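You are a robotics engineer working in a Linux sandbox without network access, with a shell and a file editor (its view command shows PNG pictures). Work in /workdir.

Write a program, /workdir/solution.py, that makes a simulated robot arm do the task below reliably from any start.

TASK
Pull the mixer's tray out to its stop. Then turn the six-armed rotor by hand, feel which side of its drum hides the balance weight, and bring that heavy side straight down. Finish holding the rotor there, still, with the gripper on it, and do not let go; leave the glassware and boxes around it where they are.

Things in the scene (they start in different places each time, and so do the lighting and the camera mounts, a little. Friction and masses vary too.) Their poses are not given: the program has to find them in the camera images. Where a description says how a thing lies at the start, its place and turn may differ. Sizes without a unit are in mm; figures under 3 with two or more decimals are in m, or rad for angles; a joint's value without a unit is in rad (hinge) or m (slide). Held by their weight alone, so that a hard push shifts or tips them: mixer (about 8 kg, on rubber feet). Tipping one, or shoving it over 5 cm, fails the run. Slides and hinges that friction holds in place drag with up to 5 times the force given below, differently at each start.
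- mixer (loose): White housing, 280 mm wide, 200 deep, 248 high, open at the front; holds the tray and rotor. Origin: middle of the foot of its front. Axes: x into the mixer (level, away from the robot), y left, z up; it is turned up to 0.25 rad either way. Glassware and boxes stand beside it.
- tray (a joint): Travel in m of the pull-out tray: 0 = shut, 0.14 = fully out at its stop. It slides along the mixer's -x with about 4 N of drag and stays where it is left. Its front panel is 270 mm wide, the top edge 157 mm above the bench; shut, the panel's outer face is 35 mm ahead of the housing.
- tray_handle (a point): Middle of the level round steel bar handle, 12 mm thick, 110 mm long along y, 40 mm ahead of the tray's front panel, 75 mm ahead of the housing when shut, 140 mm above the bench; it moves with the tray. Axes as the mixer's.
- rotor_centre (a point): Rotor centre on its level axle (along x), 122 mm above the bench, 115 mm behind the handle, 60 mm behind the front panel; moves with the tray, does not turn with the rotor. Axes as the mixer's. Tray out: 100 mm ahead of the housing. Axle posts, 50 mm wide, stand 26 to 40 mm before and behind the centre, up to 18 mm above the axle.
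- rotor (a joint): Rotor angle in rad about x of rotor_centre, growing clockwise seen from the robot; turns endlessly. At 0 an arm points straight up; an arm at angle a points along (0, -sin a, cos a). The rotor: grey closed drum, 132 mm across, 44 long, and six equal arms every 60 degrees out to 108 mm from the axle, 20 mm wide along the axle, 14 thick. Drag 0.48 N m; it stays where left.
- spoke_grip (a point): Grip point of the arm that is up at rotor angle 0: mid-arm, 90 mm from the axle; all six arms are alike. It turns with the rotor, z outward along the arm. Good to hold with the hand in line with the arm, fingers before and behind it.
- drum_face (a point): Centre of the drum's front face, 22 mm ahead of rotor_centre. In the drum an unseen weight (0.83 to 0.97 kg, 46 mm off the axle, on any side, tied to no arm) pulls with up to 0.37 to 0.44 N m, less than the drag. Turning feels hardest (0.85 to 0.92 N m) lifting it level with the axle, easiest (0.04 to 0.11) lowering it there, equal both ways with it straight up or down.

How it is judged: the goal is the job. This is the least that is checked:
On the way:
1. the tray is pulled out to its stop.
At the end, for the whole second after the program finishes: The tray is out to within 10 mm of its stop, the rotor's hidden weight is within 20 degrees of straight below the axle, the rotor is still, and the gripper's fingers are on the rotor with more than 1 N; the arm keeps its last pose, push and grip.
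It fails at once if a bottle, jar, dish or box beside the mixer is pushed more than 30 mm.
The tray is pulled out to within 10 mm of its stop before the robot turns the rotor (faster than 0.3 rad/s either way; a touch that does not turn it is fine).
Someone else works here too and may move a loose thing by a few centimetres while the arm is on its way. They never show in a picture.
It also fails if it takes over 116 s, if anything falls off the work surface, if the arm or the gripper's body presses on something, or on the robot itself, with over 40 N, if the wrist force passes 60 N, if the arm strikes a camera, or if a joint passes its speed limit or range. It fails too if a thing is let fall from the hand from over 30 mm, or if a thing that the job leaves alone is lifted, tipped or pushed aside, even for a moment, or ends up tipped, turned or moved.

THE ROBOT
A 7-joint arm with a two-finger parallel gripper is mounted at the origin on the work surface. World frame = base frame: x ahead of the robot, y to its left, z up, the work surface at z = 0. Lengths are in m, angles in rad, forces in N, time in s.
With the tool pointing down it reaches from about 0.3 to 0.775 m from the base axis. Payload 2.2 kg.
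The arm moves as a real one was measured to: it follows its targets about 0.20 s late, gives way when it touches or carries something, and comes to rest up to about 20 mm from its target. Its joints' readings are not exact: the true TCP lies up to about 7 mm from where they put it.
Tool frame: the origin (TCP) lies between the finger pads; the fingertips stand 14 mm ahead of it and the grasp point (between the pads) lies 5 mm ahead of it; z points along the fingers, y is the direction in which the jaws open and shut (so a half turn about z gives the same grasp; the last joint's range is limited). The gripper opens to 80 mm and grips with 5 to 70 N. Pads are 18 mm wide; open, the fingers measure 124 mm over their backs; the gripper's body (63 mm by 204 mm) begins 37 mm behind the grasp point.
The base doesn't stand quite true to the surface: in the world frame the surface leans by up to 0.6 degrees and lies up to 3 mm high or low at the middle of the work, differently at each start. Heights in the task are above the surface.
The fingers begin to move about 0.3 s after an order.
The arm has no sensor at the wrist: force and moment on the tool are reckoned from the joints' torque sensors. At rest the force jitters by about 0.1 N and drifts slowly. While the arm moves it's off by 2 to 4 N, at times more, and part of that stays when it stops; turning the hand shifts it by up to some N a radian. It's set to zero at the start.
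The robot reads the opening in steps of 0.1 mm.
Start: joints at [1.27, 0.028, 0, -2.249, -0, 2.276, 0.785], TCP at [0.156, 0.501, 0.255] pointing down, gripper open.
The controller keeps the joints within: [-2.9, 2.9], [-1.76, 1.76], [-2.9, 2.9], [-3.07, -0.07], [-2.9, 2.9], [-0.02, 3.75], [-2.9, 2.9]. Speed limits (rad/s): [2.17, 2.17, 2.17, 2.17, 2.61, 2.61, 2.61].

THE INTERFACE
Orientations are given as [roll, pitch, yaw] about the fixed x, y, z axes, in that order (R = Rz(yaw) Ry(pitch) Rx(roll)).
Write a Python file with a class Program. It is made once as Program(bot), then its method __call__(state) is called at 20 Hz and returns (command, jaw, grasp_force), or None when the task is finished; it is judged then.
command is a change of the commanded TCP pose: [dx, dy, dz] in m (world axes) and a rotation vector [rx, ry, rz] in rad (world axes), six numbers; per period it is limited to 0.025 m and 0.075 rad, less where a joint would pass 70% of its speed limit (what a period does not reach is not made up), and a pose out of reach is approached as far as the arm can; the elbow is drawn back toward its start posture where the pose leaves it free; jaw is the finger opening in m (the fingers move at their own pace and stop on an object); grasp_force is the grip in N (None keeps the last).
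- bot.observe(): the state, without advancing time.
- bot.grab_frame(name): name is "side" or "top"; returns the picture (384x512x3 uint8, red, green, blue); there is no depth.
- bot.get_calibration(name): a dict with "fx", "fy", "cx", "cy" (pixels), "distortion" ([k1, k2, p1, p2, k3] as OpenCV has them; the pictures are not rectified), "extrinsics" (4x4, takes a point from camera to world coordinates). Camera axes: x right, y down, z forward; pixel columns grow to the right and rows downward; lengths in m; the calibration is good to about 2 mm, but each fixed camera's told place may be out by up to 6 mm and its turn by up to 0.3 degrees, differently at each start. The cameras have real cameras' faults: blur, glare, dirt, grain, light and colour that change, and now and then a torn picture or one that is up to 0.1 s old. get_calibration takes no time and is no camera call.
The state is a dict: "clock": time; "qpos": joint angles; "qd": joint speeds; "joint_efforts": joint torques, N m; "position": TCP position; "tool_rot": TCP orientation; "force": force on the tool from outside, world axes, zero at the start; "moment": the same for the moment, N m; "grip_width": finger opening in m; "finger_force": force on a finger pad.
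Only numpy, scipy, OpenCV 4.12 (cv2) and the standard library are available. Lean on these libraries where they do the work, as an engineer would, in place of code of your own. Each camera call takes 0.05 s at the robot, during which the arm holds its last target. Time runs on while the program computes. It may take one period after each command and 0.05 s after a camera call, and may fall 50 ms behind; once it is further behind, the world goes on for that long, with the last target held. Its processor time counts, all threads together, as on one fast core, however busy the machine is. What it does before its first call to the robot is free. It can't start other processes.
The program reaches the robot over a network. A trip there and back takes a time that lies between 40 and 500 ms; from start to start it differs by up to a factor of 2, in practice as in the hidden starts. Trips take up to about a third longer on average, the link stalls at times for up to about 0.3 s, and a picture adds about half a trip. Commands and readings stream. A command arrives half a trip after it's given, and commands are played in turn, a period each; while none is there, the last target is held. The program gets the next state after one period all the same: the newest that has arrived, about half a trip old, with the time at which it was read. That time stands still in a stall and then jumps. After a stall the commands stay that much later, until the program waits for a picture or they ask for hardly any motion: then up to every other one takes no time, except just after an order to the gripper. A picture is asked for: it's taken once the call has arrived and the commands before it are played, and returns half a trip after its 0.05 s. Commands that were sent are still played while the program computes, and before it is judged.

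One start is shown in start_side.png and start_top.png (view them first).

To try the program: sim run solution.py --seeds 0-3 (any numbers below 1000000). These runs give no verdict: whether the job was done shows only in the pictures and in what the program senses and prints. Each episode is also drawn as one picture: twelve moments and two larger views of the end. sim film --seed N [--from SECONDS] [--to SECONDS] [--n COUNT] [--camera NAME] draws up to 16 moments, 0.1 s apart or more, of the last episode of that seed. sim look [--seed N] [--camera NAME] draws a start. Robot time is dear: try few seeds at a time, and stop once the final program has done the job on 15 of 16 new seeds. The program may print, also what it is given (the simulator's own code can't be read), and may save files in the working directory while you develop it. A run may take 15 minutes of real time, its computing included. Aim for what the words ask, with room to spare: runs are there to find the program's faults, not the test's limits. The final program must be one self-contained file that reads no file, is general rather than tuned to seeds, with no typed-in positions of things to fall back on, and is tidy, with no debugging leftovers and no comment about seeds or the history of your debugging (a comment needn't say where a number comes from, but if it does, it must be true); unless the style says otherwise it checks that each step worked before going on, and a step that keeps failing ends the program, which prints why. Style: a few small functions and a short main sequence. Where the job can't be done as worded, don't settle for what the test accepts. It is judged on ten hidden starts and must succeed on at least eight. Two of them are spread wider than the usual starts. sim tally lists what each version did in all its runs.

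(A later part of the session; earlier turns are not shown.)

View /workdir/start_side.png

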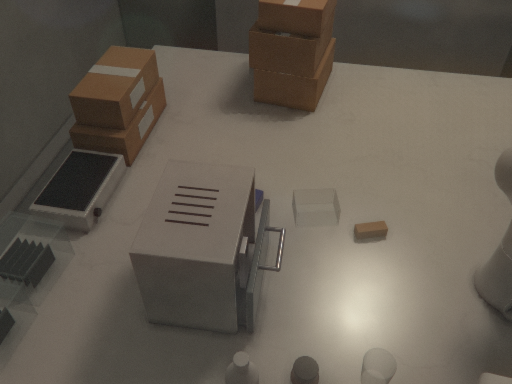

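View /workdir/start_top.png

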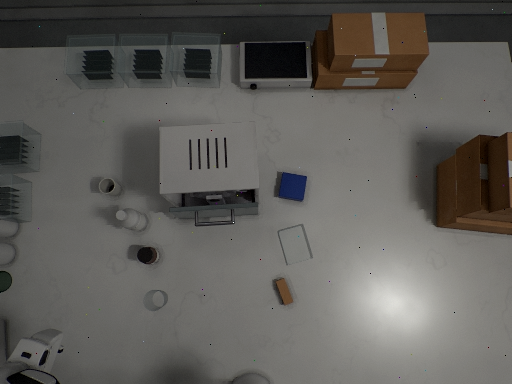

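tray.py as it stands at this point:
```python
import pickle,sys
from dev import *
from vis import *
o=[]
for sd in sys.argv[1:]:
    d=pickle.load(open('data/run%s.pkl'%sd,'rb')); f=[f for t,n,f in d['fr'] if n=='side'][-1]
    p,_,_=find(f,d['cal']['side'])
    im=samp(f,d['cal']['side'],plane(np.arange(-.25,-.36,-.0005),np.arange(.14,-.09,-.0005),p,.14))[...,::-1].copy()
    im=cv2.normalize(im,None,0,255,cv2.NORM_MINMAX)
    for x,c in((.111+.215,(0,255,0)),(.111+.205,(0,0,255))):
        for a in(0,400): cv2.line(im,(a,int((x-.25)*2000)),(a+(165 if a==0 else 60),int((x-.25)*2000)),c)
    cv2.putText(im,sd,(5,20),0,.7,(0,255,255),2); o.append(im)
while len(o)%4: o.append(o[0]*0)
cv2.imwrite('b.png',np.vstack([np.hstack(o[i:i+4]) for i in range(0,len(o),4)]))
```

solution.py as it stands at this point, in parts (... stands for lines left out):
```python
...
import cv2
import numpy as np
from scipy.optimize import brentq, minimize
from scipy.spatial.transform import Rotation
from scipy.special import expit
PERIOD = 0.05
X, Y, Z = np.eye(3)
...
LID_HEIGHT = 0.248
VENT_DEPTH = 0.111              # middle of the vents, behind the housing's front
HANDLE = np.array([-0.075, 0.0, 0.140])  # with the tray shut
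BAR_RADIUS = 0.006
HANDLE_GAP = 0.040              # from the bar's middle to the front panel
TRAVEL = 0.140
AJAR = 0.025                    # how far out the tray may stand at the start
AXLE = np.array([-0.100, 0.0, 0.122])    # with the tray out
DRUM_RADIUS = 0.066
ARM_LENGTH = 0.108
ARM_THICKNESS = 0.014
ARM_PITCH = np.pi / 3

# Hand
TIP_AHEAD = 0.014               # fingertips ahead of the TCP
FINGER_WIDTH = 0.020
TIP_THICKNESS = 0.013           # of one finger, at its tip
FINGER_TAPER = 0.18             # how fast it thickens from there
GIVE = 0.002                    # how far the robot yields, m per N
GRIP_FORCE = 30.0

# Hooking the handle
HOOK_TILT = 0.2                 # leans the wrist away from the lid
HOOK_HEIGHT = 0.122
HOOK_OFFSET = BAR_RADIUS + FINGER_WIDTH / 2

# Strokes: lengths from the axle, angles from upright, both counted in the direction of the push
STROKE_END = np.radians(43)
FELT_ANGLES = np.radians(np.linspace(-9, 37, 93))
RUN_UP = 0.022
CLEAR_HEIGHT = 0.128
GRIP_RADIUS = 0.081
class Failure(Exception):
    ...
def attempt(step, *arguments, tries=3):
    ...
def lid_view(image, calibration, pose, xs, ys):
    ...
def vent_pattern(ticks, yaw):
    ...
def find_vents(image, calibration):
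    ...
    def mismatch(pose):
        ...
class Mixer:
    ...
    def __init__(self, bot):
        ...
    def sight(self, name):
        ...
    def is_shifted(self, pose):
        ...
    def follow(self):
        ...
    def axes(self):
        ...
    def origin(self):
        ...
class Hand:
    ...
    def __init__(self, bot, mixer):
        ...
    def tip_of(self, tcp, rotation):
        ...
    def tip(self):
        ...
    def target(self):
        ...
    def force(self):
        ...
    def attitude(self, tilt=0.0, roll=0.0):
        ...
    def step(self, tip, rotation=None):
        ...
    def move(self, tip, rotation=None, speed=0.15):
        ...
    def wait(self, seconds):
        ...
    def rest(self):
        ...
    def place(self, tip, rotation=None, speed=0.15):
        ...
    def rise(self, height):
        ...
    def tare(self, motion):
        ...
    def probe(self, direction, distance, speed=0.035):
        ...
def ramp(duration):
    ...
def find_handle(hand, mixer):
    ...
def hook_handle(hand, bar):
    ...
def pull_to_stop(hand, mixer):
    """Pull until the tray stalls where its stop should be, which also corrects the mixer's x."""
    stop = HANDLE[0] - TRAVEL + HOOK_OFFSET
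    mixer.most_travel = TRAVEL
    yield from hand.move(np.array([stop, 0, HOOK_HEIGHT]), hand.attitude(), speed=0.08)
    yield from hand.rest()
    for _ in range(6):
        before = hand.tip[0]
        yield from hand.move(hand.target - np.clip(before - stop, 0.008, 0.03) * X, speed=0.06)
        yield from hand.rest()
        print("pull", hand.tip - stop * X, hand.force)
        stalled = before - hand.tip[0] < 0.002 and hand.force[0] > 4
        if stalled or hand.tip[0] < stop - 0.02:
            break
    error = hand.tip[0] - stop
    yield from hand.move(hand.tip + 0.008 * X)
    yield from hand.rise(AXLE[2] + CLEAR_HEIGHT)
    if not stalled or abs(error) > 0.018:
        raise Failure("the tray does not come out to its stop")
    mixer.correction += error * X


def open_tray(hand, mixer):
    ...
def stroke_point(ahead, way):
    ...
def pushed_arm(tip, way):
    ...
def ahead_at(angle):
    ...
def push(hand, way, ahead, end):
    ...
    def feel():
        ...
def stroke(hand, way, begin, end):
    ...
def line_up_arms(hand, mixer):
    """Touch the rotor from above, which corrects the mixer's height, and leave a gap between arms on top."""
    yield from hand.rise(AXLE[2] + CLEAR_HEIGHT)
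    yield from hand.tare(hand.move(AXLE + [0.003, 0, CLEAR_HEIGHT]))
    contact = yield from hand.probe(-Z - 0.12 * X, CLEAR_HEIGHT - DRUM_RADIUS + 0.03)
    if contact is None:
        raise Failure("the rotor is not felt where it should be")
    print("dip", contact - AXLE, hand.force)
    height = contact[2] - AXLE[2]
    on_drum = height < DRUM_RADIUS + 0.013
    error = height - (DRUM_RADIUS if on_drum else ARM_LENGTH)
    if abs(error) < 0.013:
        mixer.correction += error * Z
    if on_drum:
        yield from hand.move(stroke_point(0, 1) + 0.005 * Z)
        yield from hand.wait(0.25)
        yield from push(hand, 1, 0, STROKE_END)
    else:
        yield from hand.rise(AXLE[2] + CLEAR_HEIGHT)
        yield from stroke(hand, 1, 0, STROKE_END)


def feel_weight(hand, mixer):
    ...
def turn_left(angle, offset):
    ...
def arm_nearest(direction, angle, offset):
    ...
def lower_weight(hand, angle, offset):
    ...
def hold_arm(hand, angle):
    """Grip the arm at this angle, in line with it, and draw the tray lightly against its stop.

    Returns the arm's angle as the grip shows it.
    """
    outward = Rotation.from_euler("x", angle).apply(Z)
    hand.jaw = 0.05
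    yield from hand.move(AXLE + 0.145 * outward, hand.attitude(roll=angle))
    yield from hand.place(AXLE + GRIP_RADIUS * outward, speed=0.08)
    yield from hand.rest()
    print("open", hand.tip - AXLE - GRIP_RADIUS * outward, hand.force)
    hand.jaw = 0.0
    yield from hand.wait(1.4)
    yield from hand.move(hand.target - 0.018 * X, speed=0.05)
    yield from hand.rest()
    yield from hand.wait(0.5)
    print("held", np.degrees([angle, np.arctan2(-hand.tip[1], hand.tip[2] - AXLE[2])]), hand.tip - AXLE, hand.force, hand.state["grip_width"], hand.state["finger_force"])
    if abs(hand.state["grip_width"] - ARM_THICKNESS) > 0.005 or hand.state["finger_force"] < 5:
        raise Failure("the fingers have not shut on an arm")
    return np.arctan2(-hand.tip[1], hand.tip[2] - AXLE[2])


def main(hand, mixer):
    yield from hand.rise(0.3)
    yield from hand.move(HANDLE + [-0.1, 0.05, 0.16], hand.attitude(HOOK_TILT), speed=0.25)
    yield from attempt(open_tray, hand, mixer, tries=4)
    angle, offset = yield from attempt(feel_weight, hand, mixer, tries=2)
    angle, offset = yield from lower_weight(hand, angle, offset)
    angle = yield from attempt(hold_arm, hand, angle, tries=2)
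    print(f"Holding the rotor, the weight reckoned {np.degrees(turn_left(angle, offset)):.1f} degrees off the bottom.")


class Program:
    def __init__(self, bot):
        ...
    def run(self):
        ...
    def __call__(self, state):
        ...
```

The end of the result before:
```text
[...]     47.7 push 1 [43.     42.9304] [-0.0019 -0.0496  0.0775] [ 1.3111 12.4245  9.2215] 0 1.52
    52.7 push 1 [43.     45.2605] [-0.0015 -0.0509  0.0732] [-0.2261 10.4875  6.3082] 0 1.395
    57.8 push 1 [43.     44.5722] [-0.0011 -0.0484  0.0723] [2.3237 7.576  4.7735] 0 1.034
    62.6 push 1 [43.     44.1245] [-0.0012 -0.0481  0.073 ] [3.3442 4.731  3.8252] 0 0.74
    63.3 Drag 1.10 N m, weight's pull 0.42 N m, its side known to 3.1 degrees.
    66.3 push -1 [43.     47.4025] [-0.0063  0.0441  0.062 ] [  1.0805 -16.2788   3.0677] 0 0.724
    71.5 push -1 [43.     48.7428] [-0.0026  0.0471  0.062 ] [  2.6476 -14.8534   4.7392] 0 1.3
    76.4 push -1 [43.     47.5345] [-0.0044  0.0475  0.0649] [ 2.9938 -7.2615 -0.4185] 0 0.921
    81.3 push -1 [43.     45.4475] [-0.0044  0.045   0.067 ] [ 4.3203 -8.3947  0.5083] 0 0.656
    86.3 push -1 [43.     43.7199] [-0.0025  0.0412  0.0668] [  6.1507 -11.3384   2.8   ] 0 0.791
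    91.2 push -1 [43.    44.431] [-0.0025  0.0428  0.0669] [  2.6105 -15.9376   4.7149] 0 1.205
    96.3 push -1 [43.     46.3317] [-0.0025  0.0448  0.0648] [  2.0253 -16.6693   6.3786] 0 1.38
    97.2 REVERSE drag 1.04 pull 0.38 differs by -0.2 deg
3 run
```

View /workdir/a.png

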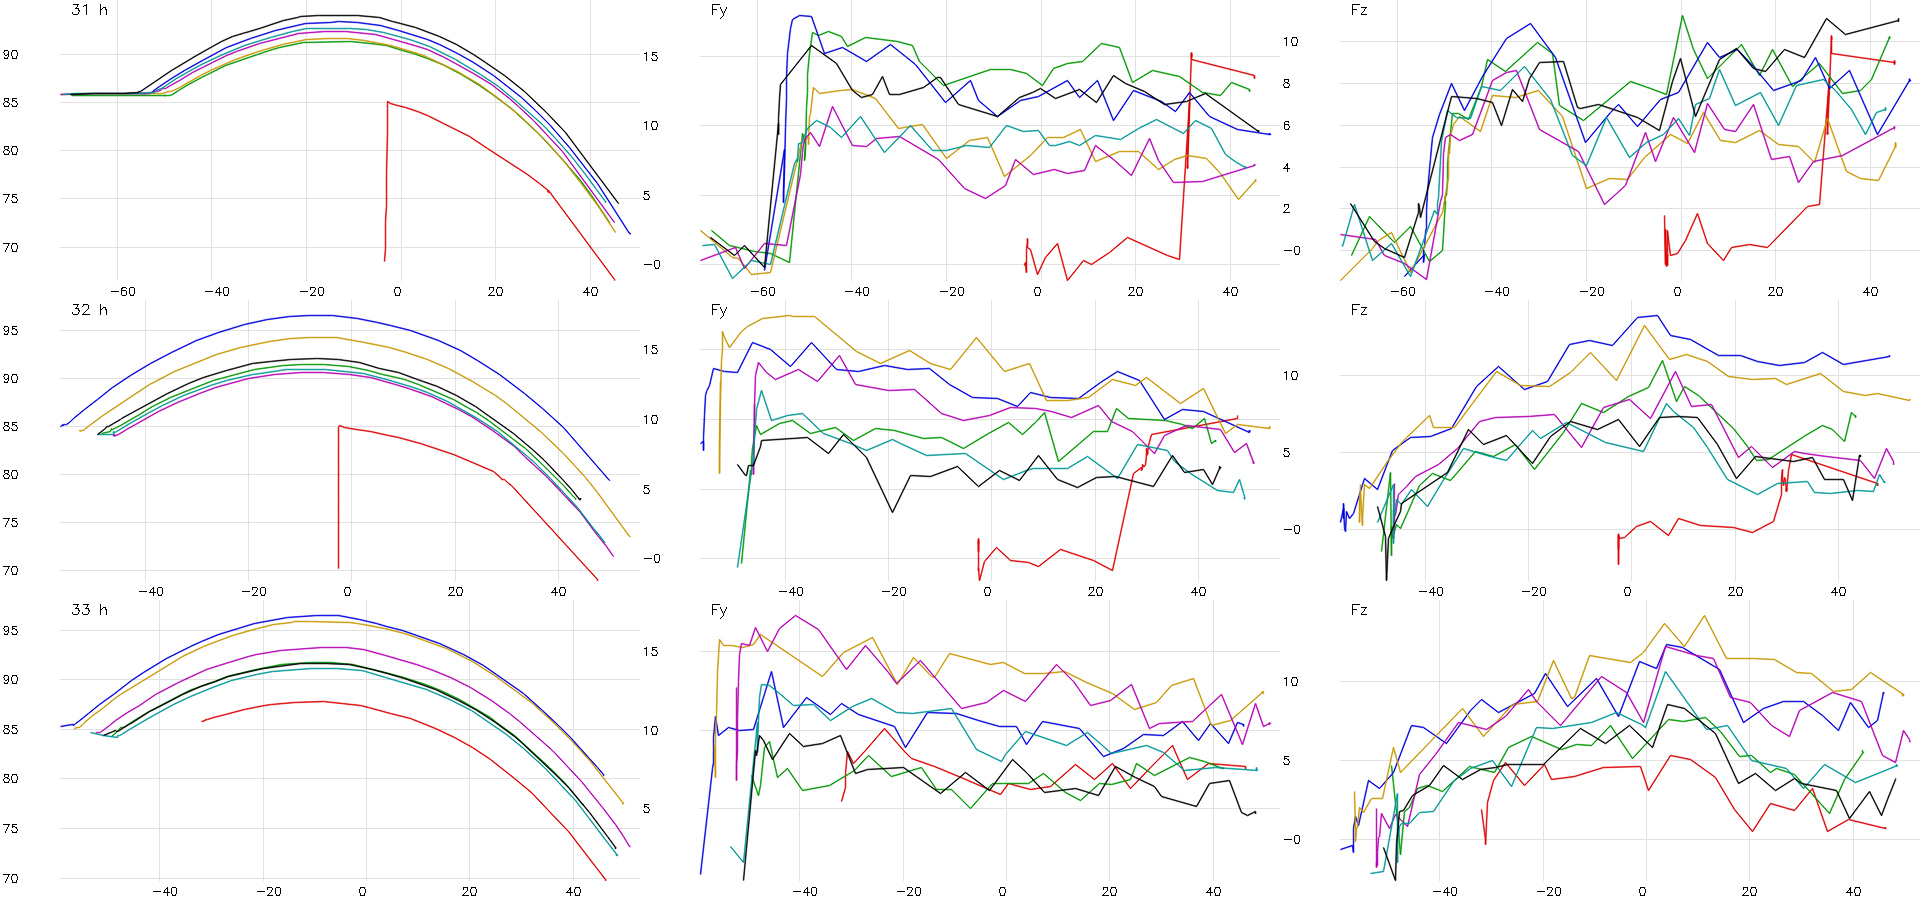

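```bash
cd /workdir; python3 tray.py 7 22 23 30 31 32 33; cp solution.py solution_dev.py; python3 - <<'E'
import re
s=open('solution.py').read()
def rep(x,y):
    global s
    assert s.count(x)==1,(x,s.count(x)); s=s.replace(x,y)
s=re.sub(r'(?m)^ *print\("(touch|hooked|pull|push|dip|open|held)".*\n','',s)
rep('HOOK_HEIGHT = 0.122','PULL_TILT = -0.08               # keeps a near tray\'s stop within reach\nHOOK_HEIGHT = 0.125')
rep('HOOK_HEIGHT]), hand.attitude(), speed=0.08)','HOOK_HEIGHT]), hand.attitude(PULL_TILT), speed=0.08)')
rep('''    yield from hand.tare(hand.move(AXLE + [0.003, 0, CLEAR_HEIGHT]))
    contact = yield from hand.probe(-Z - 0.12 * X, CLEAR_HEIGHT - DRUM_RADIUS + 0.03)''','''    yield from hand.tare(hand.move(AXLE + [0.003, 0, CLEAR_HEIGHT], hand.attitude(), speed=0.1))
    contact = yield from hand.probe(-Z - 0.12 * X, CLEAR_HEIGHT - DRUM_RADIUS + 0.035, speed=0.028)''')
rep('hand.target - 0.018 * X','hand.target - 0.022 * X')
rep('''    mixer.correction += error * X
''','''    mixer.correction += error * X
    print(f"The tray is at its stop, {1000 * error:+.0f} mm from where that was expected.")
''')
rep('''    print(f"Holding the rotor, the weight reckoned {np.degrees(turn_left(angle, offset)):.1f} degrees off the bottom.")
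''','''    error = np.degrees(turn_to_bottom(angle, offset))
    if abs(error) > 12:
        raise Failure(f"the grip shows the weight {error:+.0f} degrees off the bottom")
    print(f"Holding the rotor with {hand.state['finger_force']:.0f} N, the weight reckoned {error:+.1f} degrees off.")
''')
s=s.replace('turn_left','turn_to_bottom')
rep('# how fast it thickens from there','# slope of its back')
open('solution.py','w').write(s)
E
cat solution.py; awk 'length>120' solution.py
```

View /workdir/b.png

```text
"""Pull out the mixer's tray, feel for the rotor's hidden weight and hold it straight down.

The mixer is found by the vent slots in its lid, and its handle by touch. The shut fingers hook
the tray out and then push one rotor arm after another over the top, always with the same stroke.
The force estimate's bias is thus the same each time, and what changes is the weight's pull.

Positions are those of the fingertips, in the mixer's frame. Steps that move the arm are
generators which yield one command per period.
"""
import cv2
import numpy as np
from scipy.optimize import brentq, minimize
from scipy.spatial.transform import Rotation
from scipy.special import expit

PERIOD = 0.05
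X, Y, Z = np.eye(3)

# Mixer
LID_HEIGHT = 0.248
VENT_DEPTH = 0.111              # middle of the vents, behind the housing's front
HANDLE = np.array([-0.075, 0.0, 0.140])  # with the tray shut
BAR_RADIUS = 0.006
HANDLE_GAP = 0.040              # from the bar's middle to the front panel
TRAVEL = 0.140
AJAR = 0.025                    # how far out the tray may stand at the start
AXLE = np.array([-0.100, 0.0, 0.122])    # with the tray out
DRUM_RADIUS = 0.066
ARM_LENGTH = 0.108
ARM_THICKNESS = 0.014
ARM_PITCH = np.pi / 3

# Hand
TIP_AHEAD = 0.014               # fingertips ahead of the TCP
FINGER_WIDTH = 0.020
TIP_THICKNESS = 0.013           # of one finger, at its tip
FINGER_TAPER = 0.18             # slope of its back
GIVE = 0.002                    # how far the robot yields, m per N
GRIP_FORCE = 30.0

# Hooking the handle
HOOK_TILT = 0.2                 # leans the wrist away from the lid
PULL_TILT = -0.08               # keeps a near tray's stop within reach
HOOK_HEIGHT = 0.125
HOOK_OFFSET = BAR_RADIUS + FINGER_WIDTH / 2

# Strokes: lengths from the axle, angles from upright, both counted in the direction of the push
STROKE_END = np.radians(43)
FELT_ANGLES = np.radians(np.linspace(-9, 37, 93))
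RUN_UP = 0.022
CLEAR_HEIGHT = 0.128
GRIP_RADIUS = 0.081


class Failure(Exception):
    """A step did not work."""


def attempt(step, *arguments, tries=3):
    """Run a step again when it fails, a few times."""
    for _ in range(tries - 1):
        try:
            return (yield from step(*arguments))
        except Failure as failure:
            print(f"Trying again: {failure}.")
    return (yield from step(*arguments))


# ---------------------------------------------------------------- seeing

def lid_view(image, calibration, pose, xs, ys):
    """Resample a picture on the grid xs by ys, laid at pose (x, y, yaw) at the lid's height."""
    grid = np.stack(np.meshgrid(xs, ys, [LID_HEIGHT], indexing="ij"), -1).reshape(-1, 3)
    world = Rotation.from_euler("z", pose[2]).apply(grid) + [pose[0], pose[1], 0]
    to_camera = np.linalg.inv(calibration["extrinsics"])
    matrix = np.array([[calibration["fx"], 0, calibration["cx"]],
                       [0, calibration["fy"], calibration["cy"]], [0, 0, 1]])
    pixels, _ = cv2.projectPoints(world, cv2.Rodrigues(to_camera[:3, :3])[0], to_camera[:3, 3],
                                  matrix, np.asarray(calibration["distortion"], float))
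    return cv2.remap(image, np.float32(pixels).reshape(len(xs), len(ys), 2), None, cv2.INTER_CUBIC)


def vent_pattern(ticks, yaw):
    """Five slots of 90 by 6 mm, 25 mm apart, drawn on a square grid."""
    u, v = np.meshgrid(ticks, ticks, indexing="ij")
    along, across = u * np.cos(yaw) + v * np.sin(yaw), v * np.cos(yaw) - u * np.sin(yaw)
    off_slot = np.abs(across - 0.025 * np.clip(np.round(across / 0.025), -2, 2))
    return np.float32(expit((0.003 - off_slot) / 0.0013) * expit((0.045 - np.abs(along)) / 0.0013))


def find_vents(image, calibration):
    """Pose (x, y, yaw) of the vents in one picture, or None if they are not clearly seen."""
    grey = np.log(np.float32(cv2.cvtColor(image, cv2.COLOR_RGB2GRAY)) + 8)
    dark_lines = cv2.morphologyEx(grey, cv2.MORPH_BLACKHAT, np.ones((7, 7), np.uint8))
    xs, ys = np.arange(0.4, 1.1, 0.003), np.arange(-0.5, 0.5, 0.003)
    view = lid_view(dark_lines, calibration, (0, 0, 0), xs, ys)
    half = 24
    ticks = 0.003 * np.arange(-half, half + 1)
    matches = []
    for yaw in np.linspace(-0.48, 0.48, 17):
        scores = cv2.matchTemplate(view, vent_pattern(ticks, yaw), cv2.TM_CCOEFF_NORMED)
        _, score, _, (column, row) = cv2.minMaxLoc(scores)
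        matches.append((score, xs[row + half], ys[column + half], yaw))
    guess = np.array(max(matches)[1:])
    ticks = 0.002 * np.arange(-32, 33)
    pattern = vent_pattern(ticks, 0).ravel()

    def mismatch(pose):
        return -np.corrcoef(lid_view(dark_lines, calibration, pose, ticks, ticks).ravel(), pattern)[0, 1]

    simplex = np.vstack([guess, guess + np.diag([0.002, 0.002, 0.03])])
    fit = minimize(mismatch, guess, method="Nelder-Mead",
                   options={"initial_simplex": simplex, "xatol": 3e-4, "fatol": 1e-3})
    return fit.x if -fit.fun > 0.8 else None


class Mixer:
    """Where the mixer stands: as the cameras see it, plus a correction found by touch."""

    def __init__(self, bot):
        self.bot = bot
        self.correction = np.zeros(3)
        self.most_travel = AJAR
        self.shifts = 0
        for _ in range(4):
            seen = {name: self.sight(name) for name in ("side", "top")}
            seen = {name: pose for name, pose in seen.items() if pose is not None}
            if len(seen) == 2 and np.abs(seen["side"] - seen["top"])[:2].max() < 0.03:
                break
        if not seen:
            raise Failure("the mixer's vents are not seen")
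        self.vents = np.mean(list(seen.values()), axis=0)
        self.camera = "side" if "side" in seen else "top"  # the arm comes to hide the vents from above
        self.camera_error = seen[self.camera] - self.vents

    def sight(self, name):
        return find_vents(self.bot.grab_frame(name), self.bot.get_calibration(name))

    def is_shifted(self, pose):
        return pose is not None and np.linalg.norm((pose - self.camera_error - self.vents) * [1, 1, 0.2]) > 0.003

    def follow(self):
        """Look again, and take over a shift that two pictures in a row show."""
        if self.is_shifted(self.sight(self.camera)):
            pose = self.sight(self.camera)
            if self.is_shifted(pose):
                shift = pose - self.camera_error - self.vents
                print(f"The mixer has shifted {1000 * np.hypot(*shift[:2]):.0f} mm and turned {shift[2]:.3f} rad.")
                self.vents = self.vents + shift
                self.shifts += 1

    @property
    def axes(self):
        return Rotation.from_euler("z", self.vents[2])

    @property
    def origin(self):
        return np.append(self.vents[:2], 0) + self.axes.apply(self.correction - VENT_DEPTH * X)


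# ---------------------------------------------------------------- moving

class Hand:
    """Moves the fingertips in the mixer's frame and keeps track of the commanded pose."""

    def __init__(self, bot, mixer):
        self.bot, self.mixer = bot, mixer
        self.state = bot.observe()
        self.target_rotation = Rotation.from_euler("xyz", self.state["tool_rot"])
        self.target_tcp = np.array(self.state["position"])
        self.force_zero = np.zeros(3)
        self.jaw = 0.0

    def tip_of(self, tcp, rotation):
        return self.mixer.axes.inv().apply(tcp + rotation.apply(TIP_AHEAD * Z) - self.mixer.origin)

    @property
    def tip(self):
        return self.tip_of(self.state["position"], Rotation.from_euler("xyz", self.state["tool_rot"]))

    @property
    def target(self):
        return self.tip_of(self.target_tcp, self.target_rotation)

    @property
    def force(self):
        return self.mixer.axes.inv().apply(self.state["force"] - self.force_zero)

    def attitude(self, tilt=0.0, roll=0.0):
        """Fingers down and jaws along the mixer's y, then tilted inward or rolled like a rotor arm."""
        return self.mixer.axes * Rotation.from_euler("xyx", [np.pi, -tilt, roll])

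    def step(self, tip, rotation=None):
        """The command that puts the target at this pose."""
        rotation = self.target_rotation if rotation is None else rotation
        tcp = self.mixer.origin + self.mixer.axes.apply(tip) - rotation.apply(TIP_AHEAD * Z)
        command = np.append(tcp - self.target_tcp, (rotation * self.target_rotation.inv()).as_rotvec())
        self.target_tcp, self.target_rotation = tcp, rotation
        return command

    def move(self, tip, rotation=None, speed=0.15):
        """Take the target along a straight line, starting and stopping gently."""
        start, start_rotation = self.target, self.target_rotation
        turn = np.zeros(3) if rotation is None else (rotation * start_rotation.inv()).as_rotvec()
        for share in ramp(max(np.linalg.norm(tip - start) / speed, np.linalg.norm(turn) / 0.6)):
            yield self.step(start + share * (tip - start), Rotation.from_rotvec(share * turn) * start_rotation)

    def wait(self, seconds):
        for _ in range(round(seconds / PERIOD)):
            yield np.zeros(6)

    def rest(self):
        """Look at the mixer, which also waits for all commands to be played, and let the arm come to rest."""
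        self.mixer.follow()
        yield from self.wait(0.1)
        for _ in range(20):
            if np.abs(self.state["qd"]).max() < 0.02:
                break
            yield from self.wait(PERIOD)

    def place(self, tip, rotation=None, speed=0.15):
        """Move, then shift the target by what the arm fell short."""
        yield from self.move(tip, rotation, speed)
        yield from self.rest()
        yield from self.move(self.target + np.clip(tip - self.tip, -0.02, 0.02))

    def rise(self, height):
        yield from self.move(np.append(self.target[:2], max(height, self.target[2])), speed=0.2)

    def tare(self, motion):
        """Make a motion in free air, and take the mean force reading on the way as zero."""
        readings = []
        for command in motion:
            yield command
            readings.append(self.state["force"])
        self.force_zero = np.mean(readings[-20:], axis=0)

    def probe(self, direction, distance, speed=0.035):
        """Advance until something resists firmly. Returns where the tips met it, or None."""
        loads = []
        for share in np.append(np.diff(ramp(distance / speed), prepend=0), np.zeros(12)):
            yield self.step(self.target + share * distance * direction)
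            loads.append(-self.force @ direction)
            if len(loads) > 3 and min(loads[-3:]) > 5:
                yield from self.rest()
                if -self.force @ direction > 7:
                    return self.tip
                loads = []
        yield from self.rest()
        return None


def ramp(duration):
    """Shares of a move, one per period, with the speed rising and falling over a quarter second."""
    count = int(duration / PERIOD) + 4
    rates = np.minimum(np.minimum(np.arange(1, count + 1), np.arange(count, 0, -1)), 5)
    return np.cumsum(rates) / rates.sum()


# ---------------------------------------------------------------- the tray

def find_handle(hand, mixer):
    """Touch the bar from the front, as the tray may stand ajar. Returns the bar's x."""
    ready = np.array([HANDLE[0] - mixer.most_travel - HOOK_OFFSET - 0.02, 0, HOOK_HEIGHT])
    above = ready + [-0.02, 0, 0.12]
    yield from hand.rise(above[2])
    yield from hand.move(above, hand.attitude(HOOK_TILT), speed=0.25)
    yield from hand.rest()
    yield from hand.move(above, hand.attitude(HOOK_TILT))
    shifts = mixer.shifts
    yield from hand.tare(hand.move(ready))
    contact = yield from hand.probe(X, mixer.most_travel + 0.075)
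    yield from hand.move(hand.tip - 0.015 * X)
    if mixer.shifts > shifts:
        raise Failure("the mixer was moved")
    if contact is None:
        raise Failure("the handle is not felt where it is seen")
    return contact[0] + HOOK_OFFSET - (HANDLE[2] - contact[2]) * np.tan(HOOK_TILT)


def hook_handle(hand, bar):
    """Lower the shut fingers between the bar and the front panel."""
    gap = bar + (HANDLE_GAP + BAR_RADIUS) / 2
    above = HANDLE[2] + 0.03
    yield from hand.rise(above)
    yield from hand.place(np.array([gap - 0.002, 0, above]))
    yield from hand.move(hand.target + [0.003, 0, HOOK_HEIGHT - above], speed=0.07)
    yield from hand.rest()
    if hand.tip[2] > HOOK_HEIGHT + 0.01:
        raise Failure("the fingers do not get in behind the handle")


def pull_to_stop(hand, mixer):
    """Pull until the tray stalls where its stop should be, which also corrects the mixer's x."""
    stop = HANDLE[0] - TRAVEL + HOOK_OFFSET
    mixer.most_travel = TRAVEL
    yield from hand.move(np.array([stop, 0, HOOK_HEIGHT]), hand.attitude(PULL_TILT), speed=0.08)
    yield from hand.rest()
    for _ in range(6):
        before = hand.tip[0]
        yield from hand.move(hand.target - np.clip(before - stop, 0.008, 0.03) * X, speed=0.06)
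        yield from hand.rest()
        stalled = before - hand.tip[0] < 0.002 and hand.force[0] > 4
        if stalled or hand.tip[0] < stop - 0.02:
            break
    error = hand.tip[0] - stop
    yield from hand.move(hand.tip + 0.008 * X)
    yield from hand.rise(AXLE[2] + CLEAR_HEIGHT)
    if not stalled or abs(error) > 0.018:
        raise Failure("the tray does not come out to its stop")
    mixer.correction += error * X
    print(f"The tray is at its stop, {1000 * error:+.0f} mm from where that was expected.")


def open_tray(hand, mixer):
    bar = yield from find_handle(hand, mixer)
    yield from hook_handle(hand, bar)
    yield from pull_to_stop(hand, mixer)


# ---------------------------------------------------------------- the rotor

def stroke_point(ahead, way):
    """A point of the stroke, which runs level and then bends down.

    Pushing near the arms' ends and partly downward keeps the mixer from sliding on its feet.
    The stroke also drifts outward, so as not to rub the tray in.
    """
    return AXLE + [-0.002 - 0.04 * ahead, -way * ahead, 0.088 - 3.3 * max(ahead + 0.02, 0) ** 2]


def pushed_arm(tip, way):
    """Angle of the arm that lies against the shut fingers, and the point of contact from the axle.

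    An arm that leans toward the fingers meets their back with its corner; later their tip meets its face.
    """
    edge, height = -way * tip[1] + TIP_THICKNESS, tip[2] - AXLE[2]
    back = edge * np.cos(FINGER_TAPER) - height * np.sin(FINGER_TAPER)
    corner = FINGER_TAPER + np.arcsin(np.clip(back / ARM_LENGTH, -1, 1))
    angle = corner + ARM_THICKNESS / 2 / ARM_LENGTH
    if angle < FINGER_TAPER:
        return angle, ARM_LENGTH * np.array([0, -way * np.sin(corner), np.cos(corner)])
    angle = np.arctan2(edge, height) + ARM_THICKNESS / 2 / np.hypot(edge, height)
    return angle, np.array([0, -way * edge, height])


def ahead_at(angle):
    """How far along the stroke the fingers are when they touch an arm at this angle."""
    return brentq(lambda ahead: pushed_arm(stroke_point(ahead, 1), 1)[0] - angle, -0.12, 0.07)


def push(hand, way, ahead, end):
    """Push the next arm on to the angle end and lift off; way is 1 for clockwise, -1 against it.

    Returns the angle reached and the mean torque over FELT_ANGLES.
    """
    goal = ahead_at(end)
    angles, torques, loads = [], [], [0.0]

    def feel():
        angle, lever = pushed_arm(hand.tip, way)
        angles.append(angle)
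        torques.append(-way * np.cross(lever, hand.force)[0])
        loads.append(way * hand.force[1])

    while ahead < goal + GIVE * np.clip(np.mean(loads[-6:]), 0, 22):
        ahead += 0.075 * PERIOD
        yield hand.step(stroke_point(ahead, way))
        feel()
    for command in hand.wait(0.5):
        yield command
        feel()
    shifts = hand.mixer.shifts
    for _ in range(6):
        yield from hand.rest()
        feel()
        short = end - angles[-1]
        if short < np.radians(4) or hand.mixer.shifts > shifts:
            break
        ahead += min(short, 0.25) * ARM_LENGTH
        yield from hand.move(stroke_point(ahead, way), speed=0.075)
    tip = hand.tip
    torque = np.interp(FELT_ANGLES, np.maximum.accumulate(angles), torques).mean()
    yield from hand.move(tip + 0.008 * way * Y, speed=0.25)
    yield from hand.rise(AXLE[2] + CLEAR_HEIGHT)
    if abs(short) > np.radians(15) or tip[2] - AXLE[2] > ARM_LENGTH - 0.004:
        raise Failure("the rotor does not follow the fingers")
    return angles[-1], torque


def stroke(hand, way, begin, end):
    """Come down behind the arm that stands at the angle begin, and push it to end."""
    start = ahead_at(begin) - RUN_UP
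    entry = stroke_point(start, way)
    yield from hand.move(np.append(entry[:2], AXLE[2] + CLEAR_HEIGHT), speed=0.25)
    yield from hand.move(entry)
    return (yield from push(hand, way, start, end))


def line_up_arms(hand, mixer):
    """Touch the rotor from above, which corrects the mixer's height, and leave a gap between arms on top."""
    yield from hand.rise(AXLE[2] + CLEAR_HEIGHT)
    yield from hand.tare(hand.move(AXLE + [0.003, 0, CLEAR_HEIGHT], hand.attitude(), speed=0.1))
    contact = yield from hand.probe(-Z - 0.12 * X, CLEAR_HEIGHT - DRUM_RADIUS + 0.035, speed=0.028)
    if contact is None:
        raise Failure("the rotor is not felt where it should be")
    height = contact[2] - AXLE[2]
    on_drum = height < DRUM_RADIUS + 0.013
    error = height - (DRUM_RADIUS if on_drum else ARM_LENGTH)
    if abs(error) < 0.013:
        mixer.correction += error * Z
    if on_drum:
        yield from hand.move(stroke_point(0, 1) + 0.005 * Z)
        yield from hand.wait(0.25)
        yield from push(hand, 1, 0, STROKE_END)
    else:
        yield from hand.rise(AXLE[2] + CLEAR_HEIGHT)
        yield from stroke(hand, 1, 0, STROKE_END)


def feel_weight(hand, mixer):
    """Turn the rotor at least once round, and fit torque = drag - pull * sin(weight's angle).

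    Returns the angle of the arm pushed last, and the weight's angle from that arm.
    """
    yield from line_up_arms(hand, mixer)
    torques = []
    for count in range(1, 9):
        angle, torque = yield from stroke(hand, 1, STROKE_END - ARM_PITCH, STROKE_END)
        torques.append(torque)
        if count < 6:
            continue
        last_arm = FELT_ANGLES.mean() + ARM_PITCH * np.arange(1 - count, 1)
        terms = np.column_stack([np.ones(count), -np.sin(last_arm), -np.cos(last_arm)])
        (drag, cosine, sine), squares, *_ = np.linalg.lstsq(terms, torques)
        pull = np.hypot(cosine, sine)
        doubt = np.degrees(np.sqrt(squares[0] / (count - 3) * 2 / count) / pull)
        print(f"Drag {drag:.2f} N m, weight's pull {pull:.2f} N m, its side known to {doubt:.1f} degrees.")
        if 0.25 < pull < 0.6 and doubt < (6 if count < 8 else 12):
            return angle, np.arctan2(sine, cosine)
    raise Failure("the weight is not felt clearly")


def turn_to_bottom(angle, offset):
    """The shortest turn that brings the weight to the bottom."""
    return np.pi - (angle + offset) % (2 * np.pi)


def arm_nearest(direction, angle, offset):
    """Count from the arm that points nearest this direction: its angle, and the weight's angle from it."""
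    shift = ARM_PITCH * round((direction - angle) / ARM_PITCH)
    return angle + shift, offset - shift


def lower_weight(hand, angle, offset):
    """Push arms on until the weight is at the bottom. Returns the top arm's angle and the weight's from it."""
    for _ in range(7):
        turn = turn_to_bottom(angle, offset)
        if abs(turn) < np.radians(5):
            return arm_nearest(0, angle, offset)
        way = int(np.sign(turn))
        angle, offset = arm_nearest(way * np.radians(7), angle, offset)
        reached, _ = yield from stroke(hand, way, way * angle, min(way * angle + abs(turn), STROKE_END))
        angle = way * reached
    raise Failure("the weight does not come to the bottom")


def hold_arm(hand, angle):
    """Grip the arm at this angle, in line with it, and draw the tray lightly against its stop.

    Returns the arm's angle as the grip shows it.
    """
    outward = Rotation.from_euler("x", angle).apply(Z)
    hand.jaw = 0.05
    yield from hand.move(AXLE + 0.145 * outward, hand.attitude(roll=angle))
    yield from hand.place(AXLE + GRIP_RADIUS * outward, speed=0.08)
    yield from hand.rest()
    hand.jaw = 0.0
    yield from hand.wait(1.4)
    yield from hand.move(hand.target - 0.022 * X, speed=0.05)
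    yield from hand.rest()
    yield from hand.wait(0.5)
    if abs(hand.state["grip_width"] - ARM_THICKNESS) > 0.005 or hand.state["finger_force"] < 5:
        raise Failure("the fingers have not shut on an arm")
    return np.arctan2(-hand.tip[1], hand.tip[2] - AXLE[2])


def main(hand, mixer):
    yield from hand.rise(0.3)
    yield from hand.move(HANDLE + [-0.1, 0.05, 0.16], hand.attitude(HOOK_TILT), speed=0.25)
    yield from attempt(open_tray, hand, mixer, tries=4)
    angle, offset = yield from attempt(feel_weight, hand, mixer, tries=2)
    angle, offset = yield from lower_weight(hand, angle, offset)
    angle = yield from attempt(hold_arm, hand, angle, tries=2)
    error = np.degrees(turn_to_bottom(angle, offset))
    if abs(error) > 12:
        raise Failure(f"the grip shows the weight {error:+.0f} degrees off the bottom")
    print(f"Holding the rotor with {hand.state['finger_force']:.0f} N, the weight reckoned {error:+.1f} degrees off.")


class Program:
    def __init__(self, bot):
        self.bot = bot
        self.hand = None
        self.steps = self.run()

    def run(self):
        try:
            mixer = Mixer(self.bot)
            self.hand = Hand(self.bot, mixer)
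            yield from main(self.hand, mixer)
        except Failure as failure:
            print(f"Stopped: {failure}.")

    def __call__(self, state):
        if self.hand:
            self.hand.state = state
        command = next(self.steps, None)
        return None if command is None else (command, self.hand.jaw, GRIP_FORCE)
```

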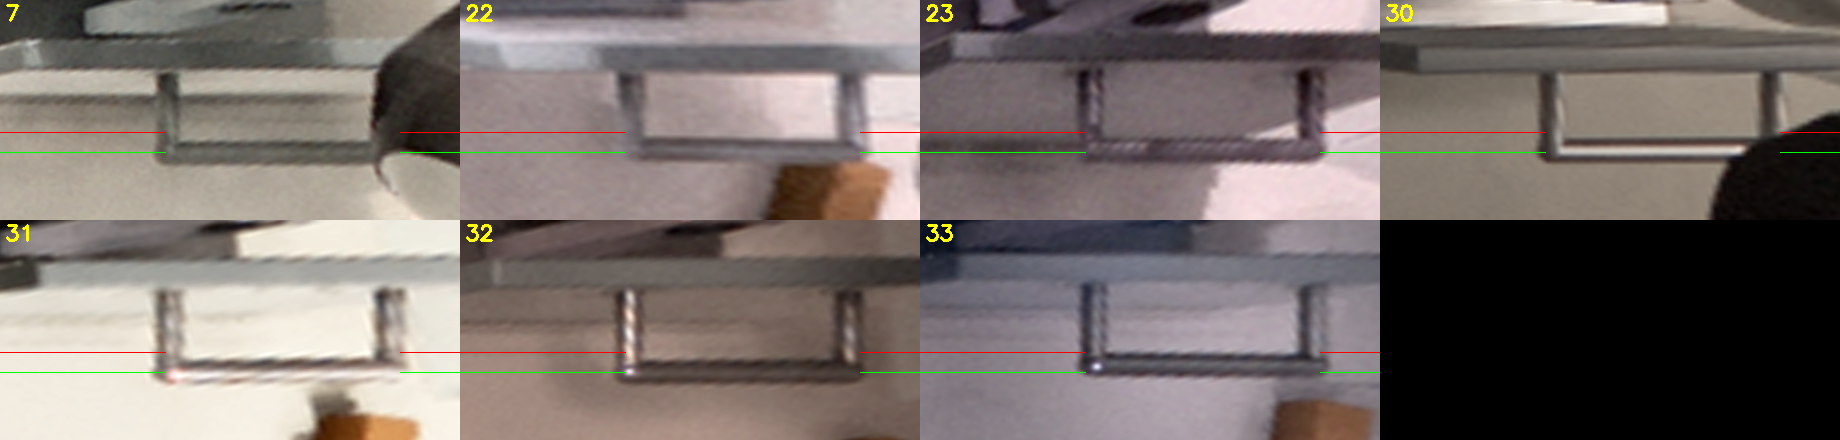

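```bash
cd /workdir; python3 - <<'E'
s=open('solution.py').read()
def rep(x,y):
    global s
    assert s.count(x)==1,(x,s.count(x)); s=s.replace(x,y)
a=s.index('def ramp'); b=s.index('# ---------------------------------------------------------------- the tray')
r=s[a:b]; s=s[:a]+s[b:]; rep('class Hand:',r+'class Hand:')
rep('''    def __init__(self, bot, mixer):
        self.bot, self.mixer = bot, mixer
        self.state = bot.observe()
''','''    def __init__(self, state, mixer):
        self.state, self.mixer = state, mixer
''')
rep('Hand(self.bot, mixer)','Hand(self.bot.observe(), mixer)')
rep('tries=3','tries')
rep('''                break
        if not seen:''','''                break
        else:
            seen = dict(list(seen.items())[:1])  # with no agreement, go by one camera
        if not seen:''')
open('solution.py','w').write(s)
E
sim run solution.py --seeds 100-103
```

```text
seed 100: ran (71.73 s, 2.43 s of it while the program computed)
  peaks (forces smoothed over 0.04 s; joint_speed as a share of its limit): {'wrist_N': 19.56, 'joint_speed': 0.22}
  printed:
    The tray is at its stop, +2 mm from where that was expected.
    Drag 1.04 N m, weight's pull 0.42 N m, its side known to 2.6 degrees.
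    Holding the rotor with 30 N, the weight reckoned +0.5 degrees off.
seed 101: ran (74.21 s, 2.74 s of it while the program computed)
  peaks (forces smoothed over 0.04 s; joint_speed as a share of its limit): {'wrist_N': 20.59, 'joint_speed': 0.36}
  printed:
    The tray is at its stop, -0 mm from where that was expected.
    Drag 1.04 N m, weight's pull 0.39 N m, its side known to 3.8 degrees.
    Holding the rotor with 30 N, the weight reckoned +4.1 degrees off.
seed 102: ran (66.77 s, 2.25 s of it while the program computed)
  peaks (forces smoothed over 0.04 s; joint_speed as a share of its limit): {'wrist_N': 15.2, 'joint_speed': 0.36}
  printed:
    The tray is at its stop, -3 mm from where that was expected.
    Drag 0.74 N m, weight's pull 0.38 N m, its side known to 1.6 degrees.
    Holding the rotor with 30 N, the weight reckoned +1.4 degrees off.
seed 103: ran (79.65 s, 3.0 s of it while the program computed)
  peaks (forces smoothed over 0.04 s; joint_speed as a share of its limit): {'wrist_N': 22.52, 'joint_speed': 0.29}
  printed:
    The tray is at its stop, +0 mm from where that was expected.
    Drag 1.21 N m, weight's pull 0.48 N m, its side known to 4.0 degrees.
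    Holding the rotor with 28 N, the weight reckoned -0.9 degrees off.
seed 100 drawn, picture: /workdir/pics/film_42_100.png
seed 101 drawn, picture: /workdir/pics/film_42_101.png
seed 102 drawn, picture: /workdir/pics/film_42_102.png
seed 103 drawn, picture: /workdir/pics/film_42_103.png
4 run
```

View /workdir/pics/film_42_103.png

```bash
cd /workdir; sim tally
```

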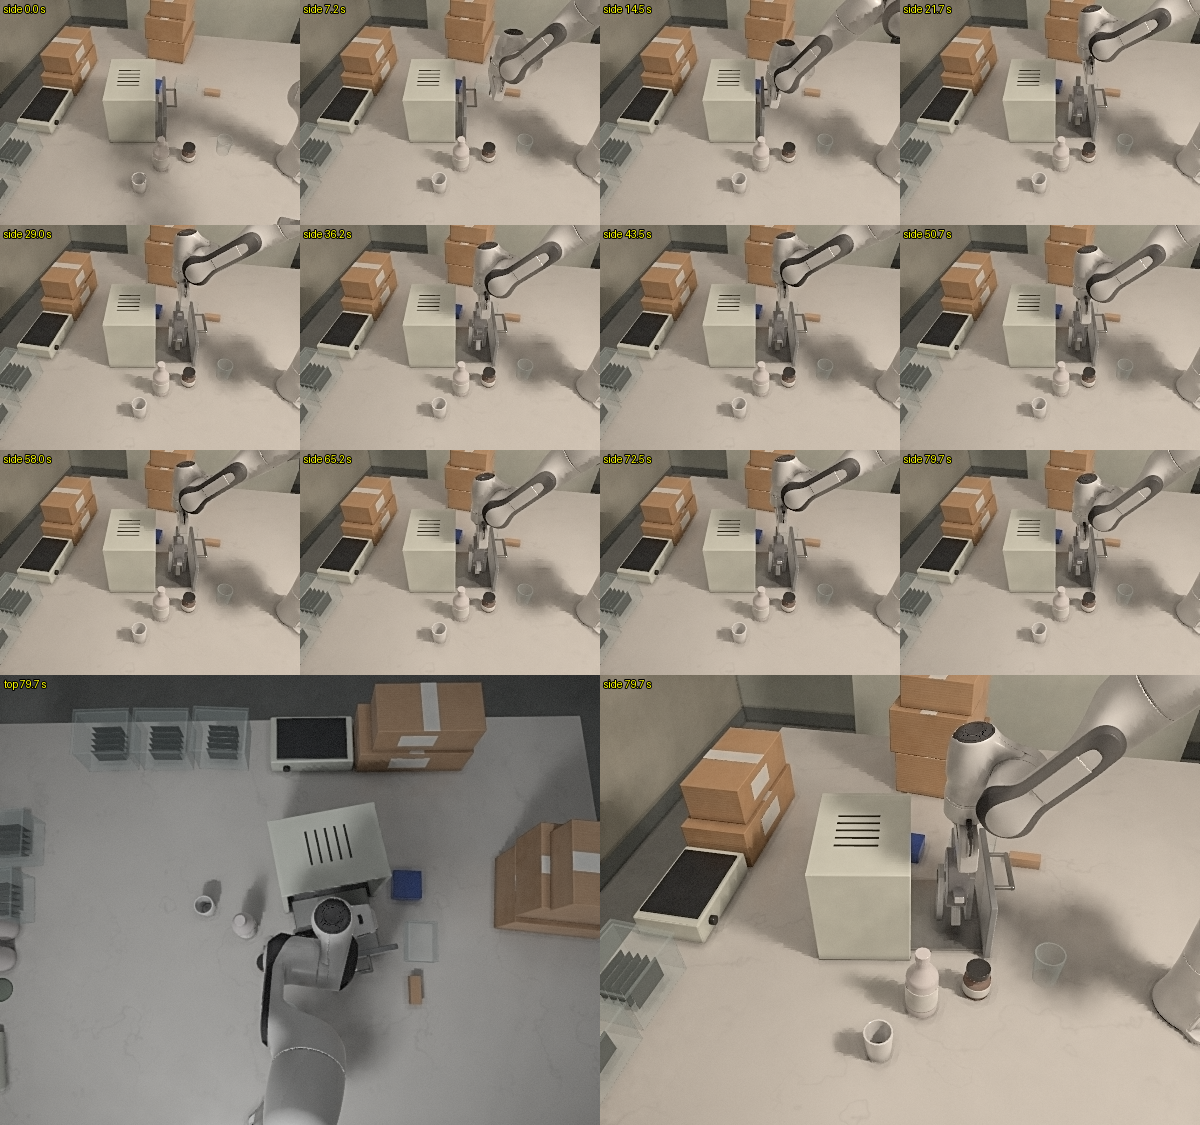

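```text
version 1, grab.py: 2 runs, on seeds 0-1; peak wrist force 0 N, highest fall 0 mm, largest shift of a thing to be left alone 0 mm
version 2, grab.py: 12 runs, on seeds 2-13; peak wrist force 0 N, highest fall 0 mm, largest shift of a thing to be left alone 0 mm
version 3, exp1.py: 2 runs, on seeds 0-1; peak wrist force 1 N, highest fall 0 mm, largest shift of a thing to be left alone 0 mm
version 4, devrun.py: 1 runs, on seeds 0; peak wrist force 25 N, highest fall 0 mm, largest shift of a thing to be left alone 0 mm
version 5, devrun.py: 2 runs, on seeds 0-1; peak wrist force 22 N, highest fall 0 mm, largest shift of a thing to be left alone 0 mm
version 6, devrun.py: 4 runs, on seeds 4,7,9,11; peak wrist force 23 N, highest fall 0 mm, largest shift of a thing to be left alone 0 mm
version 7, devrun.py: 8 runs, on seeds 7,20-26; peak wrist force 21 N, highest fall 0 mm, largest shift of a thing to be left alone 0 mm
version 8, devrun.py: 4 runs, on seeds 7,22-23,30; peak wrist force 21 N, highest fall 0 mm, largest shift of a thing to be left alone 0 mm
version 9, devrun.py: 3 runs, on seeds 31-33; peak wrist force 24 N, highest fall 0 mm, largest shift of a thing to be left alone 0 mm
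version 10, solution.py as it stands: 4 runs, on seeds 100-103; peak wrist force 22 N, highest fall 0 mm, largest shift of a thing to be left alone 0 mm
```

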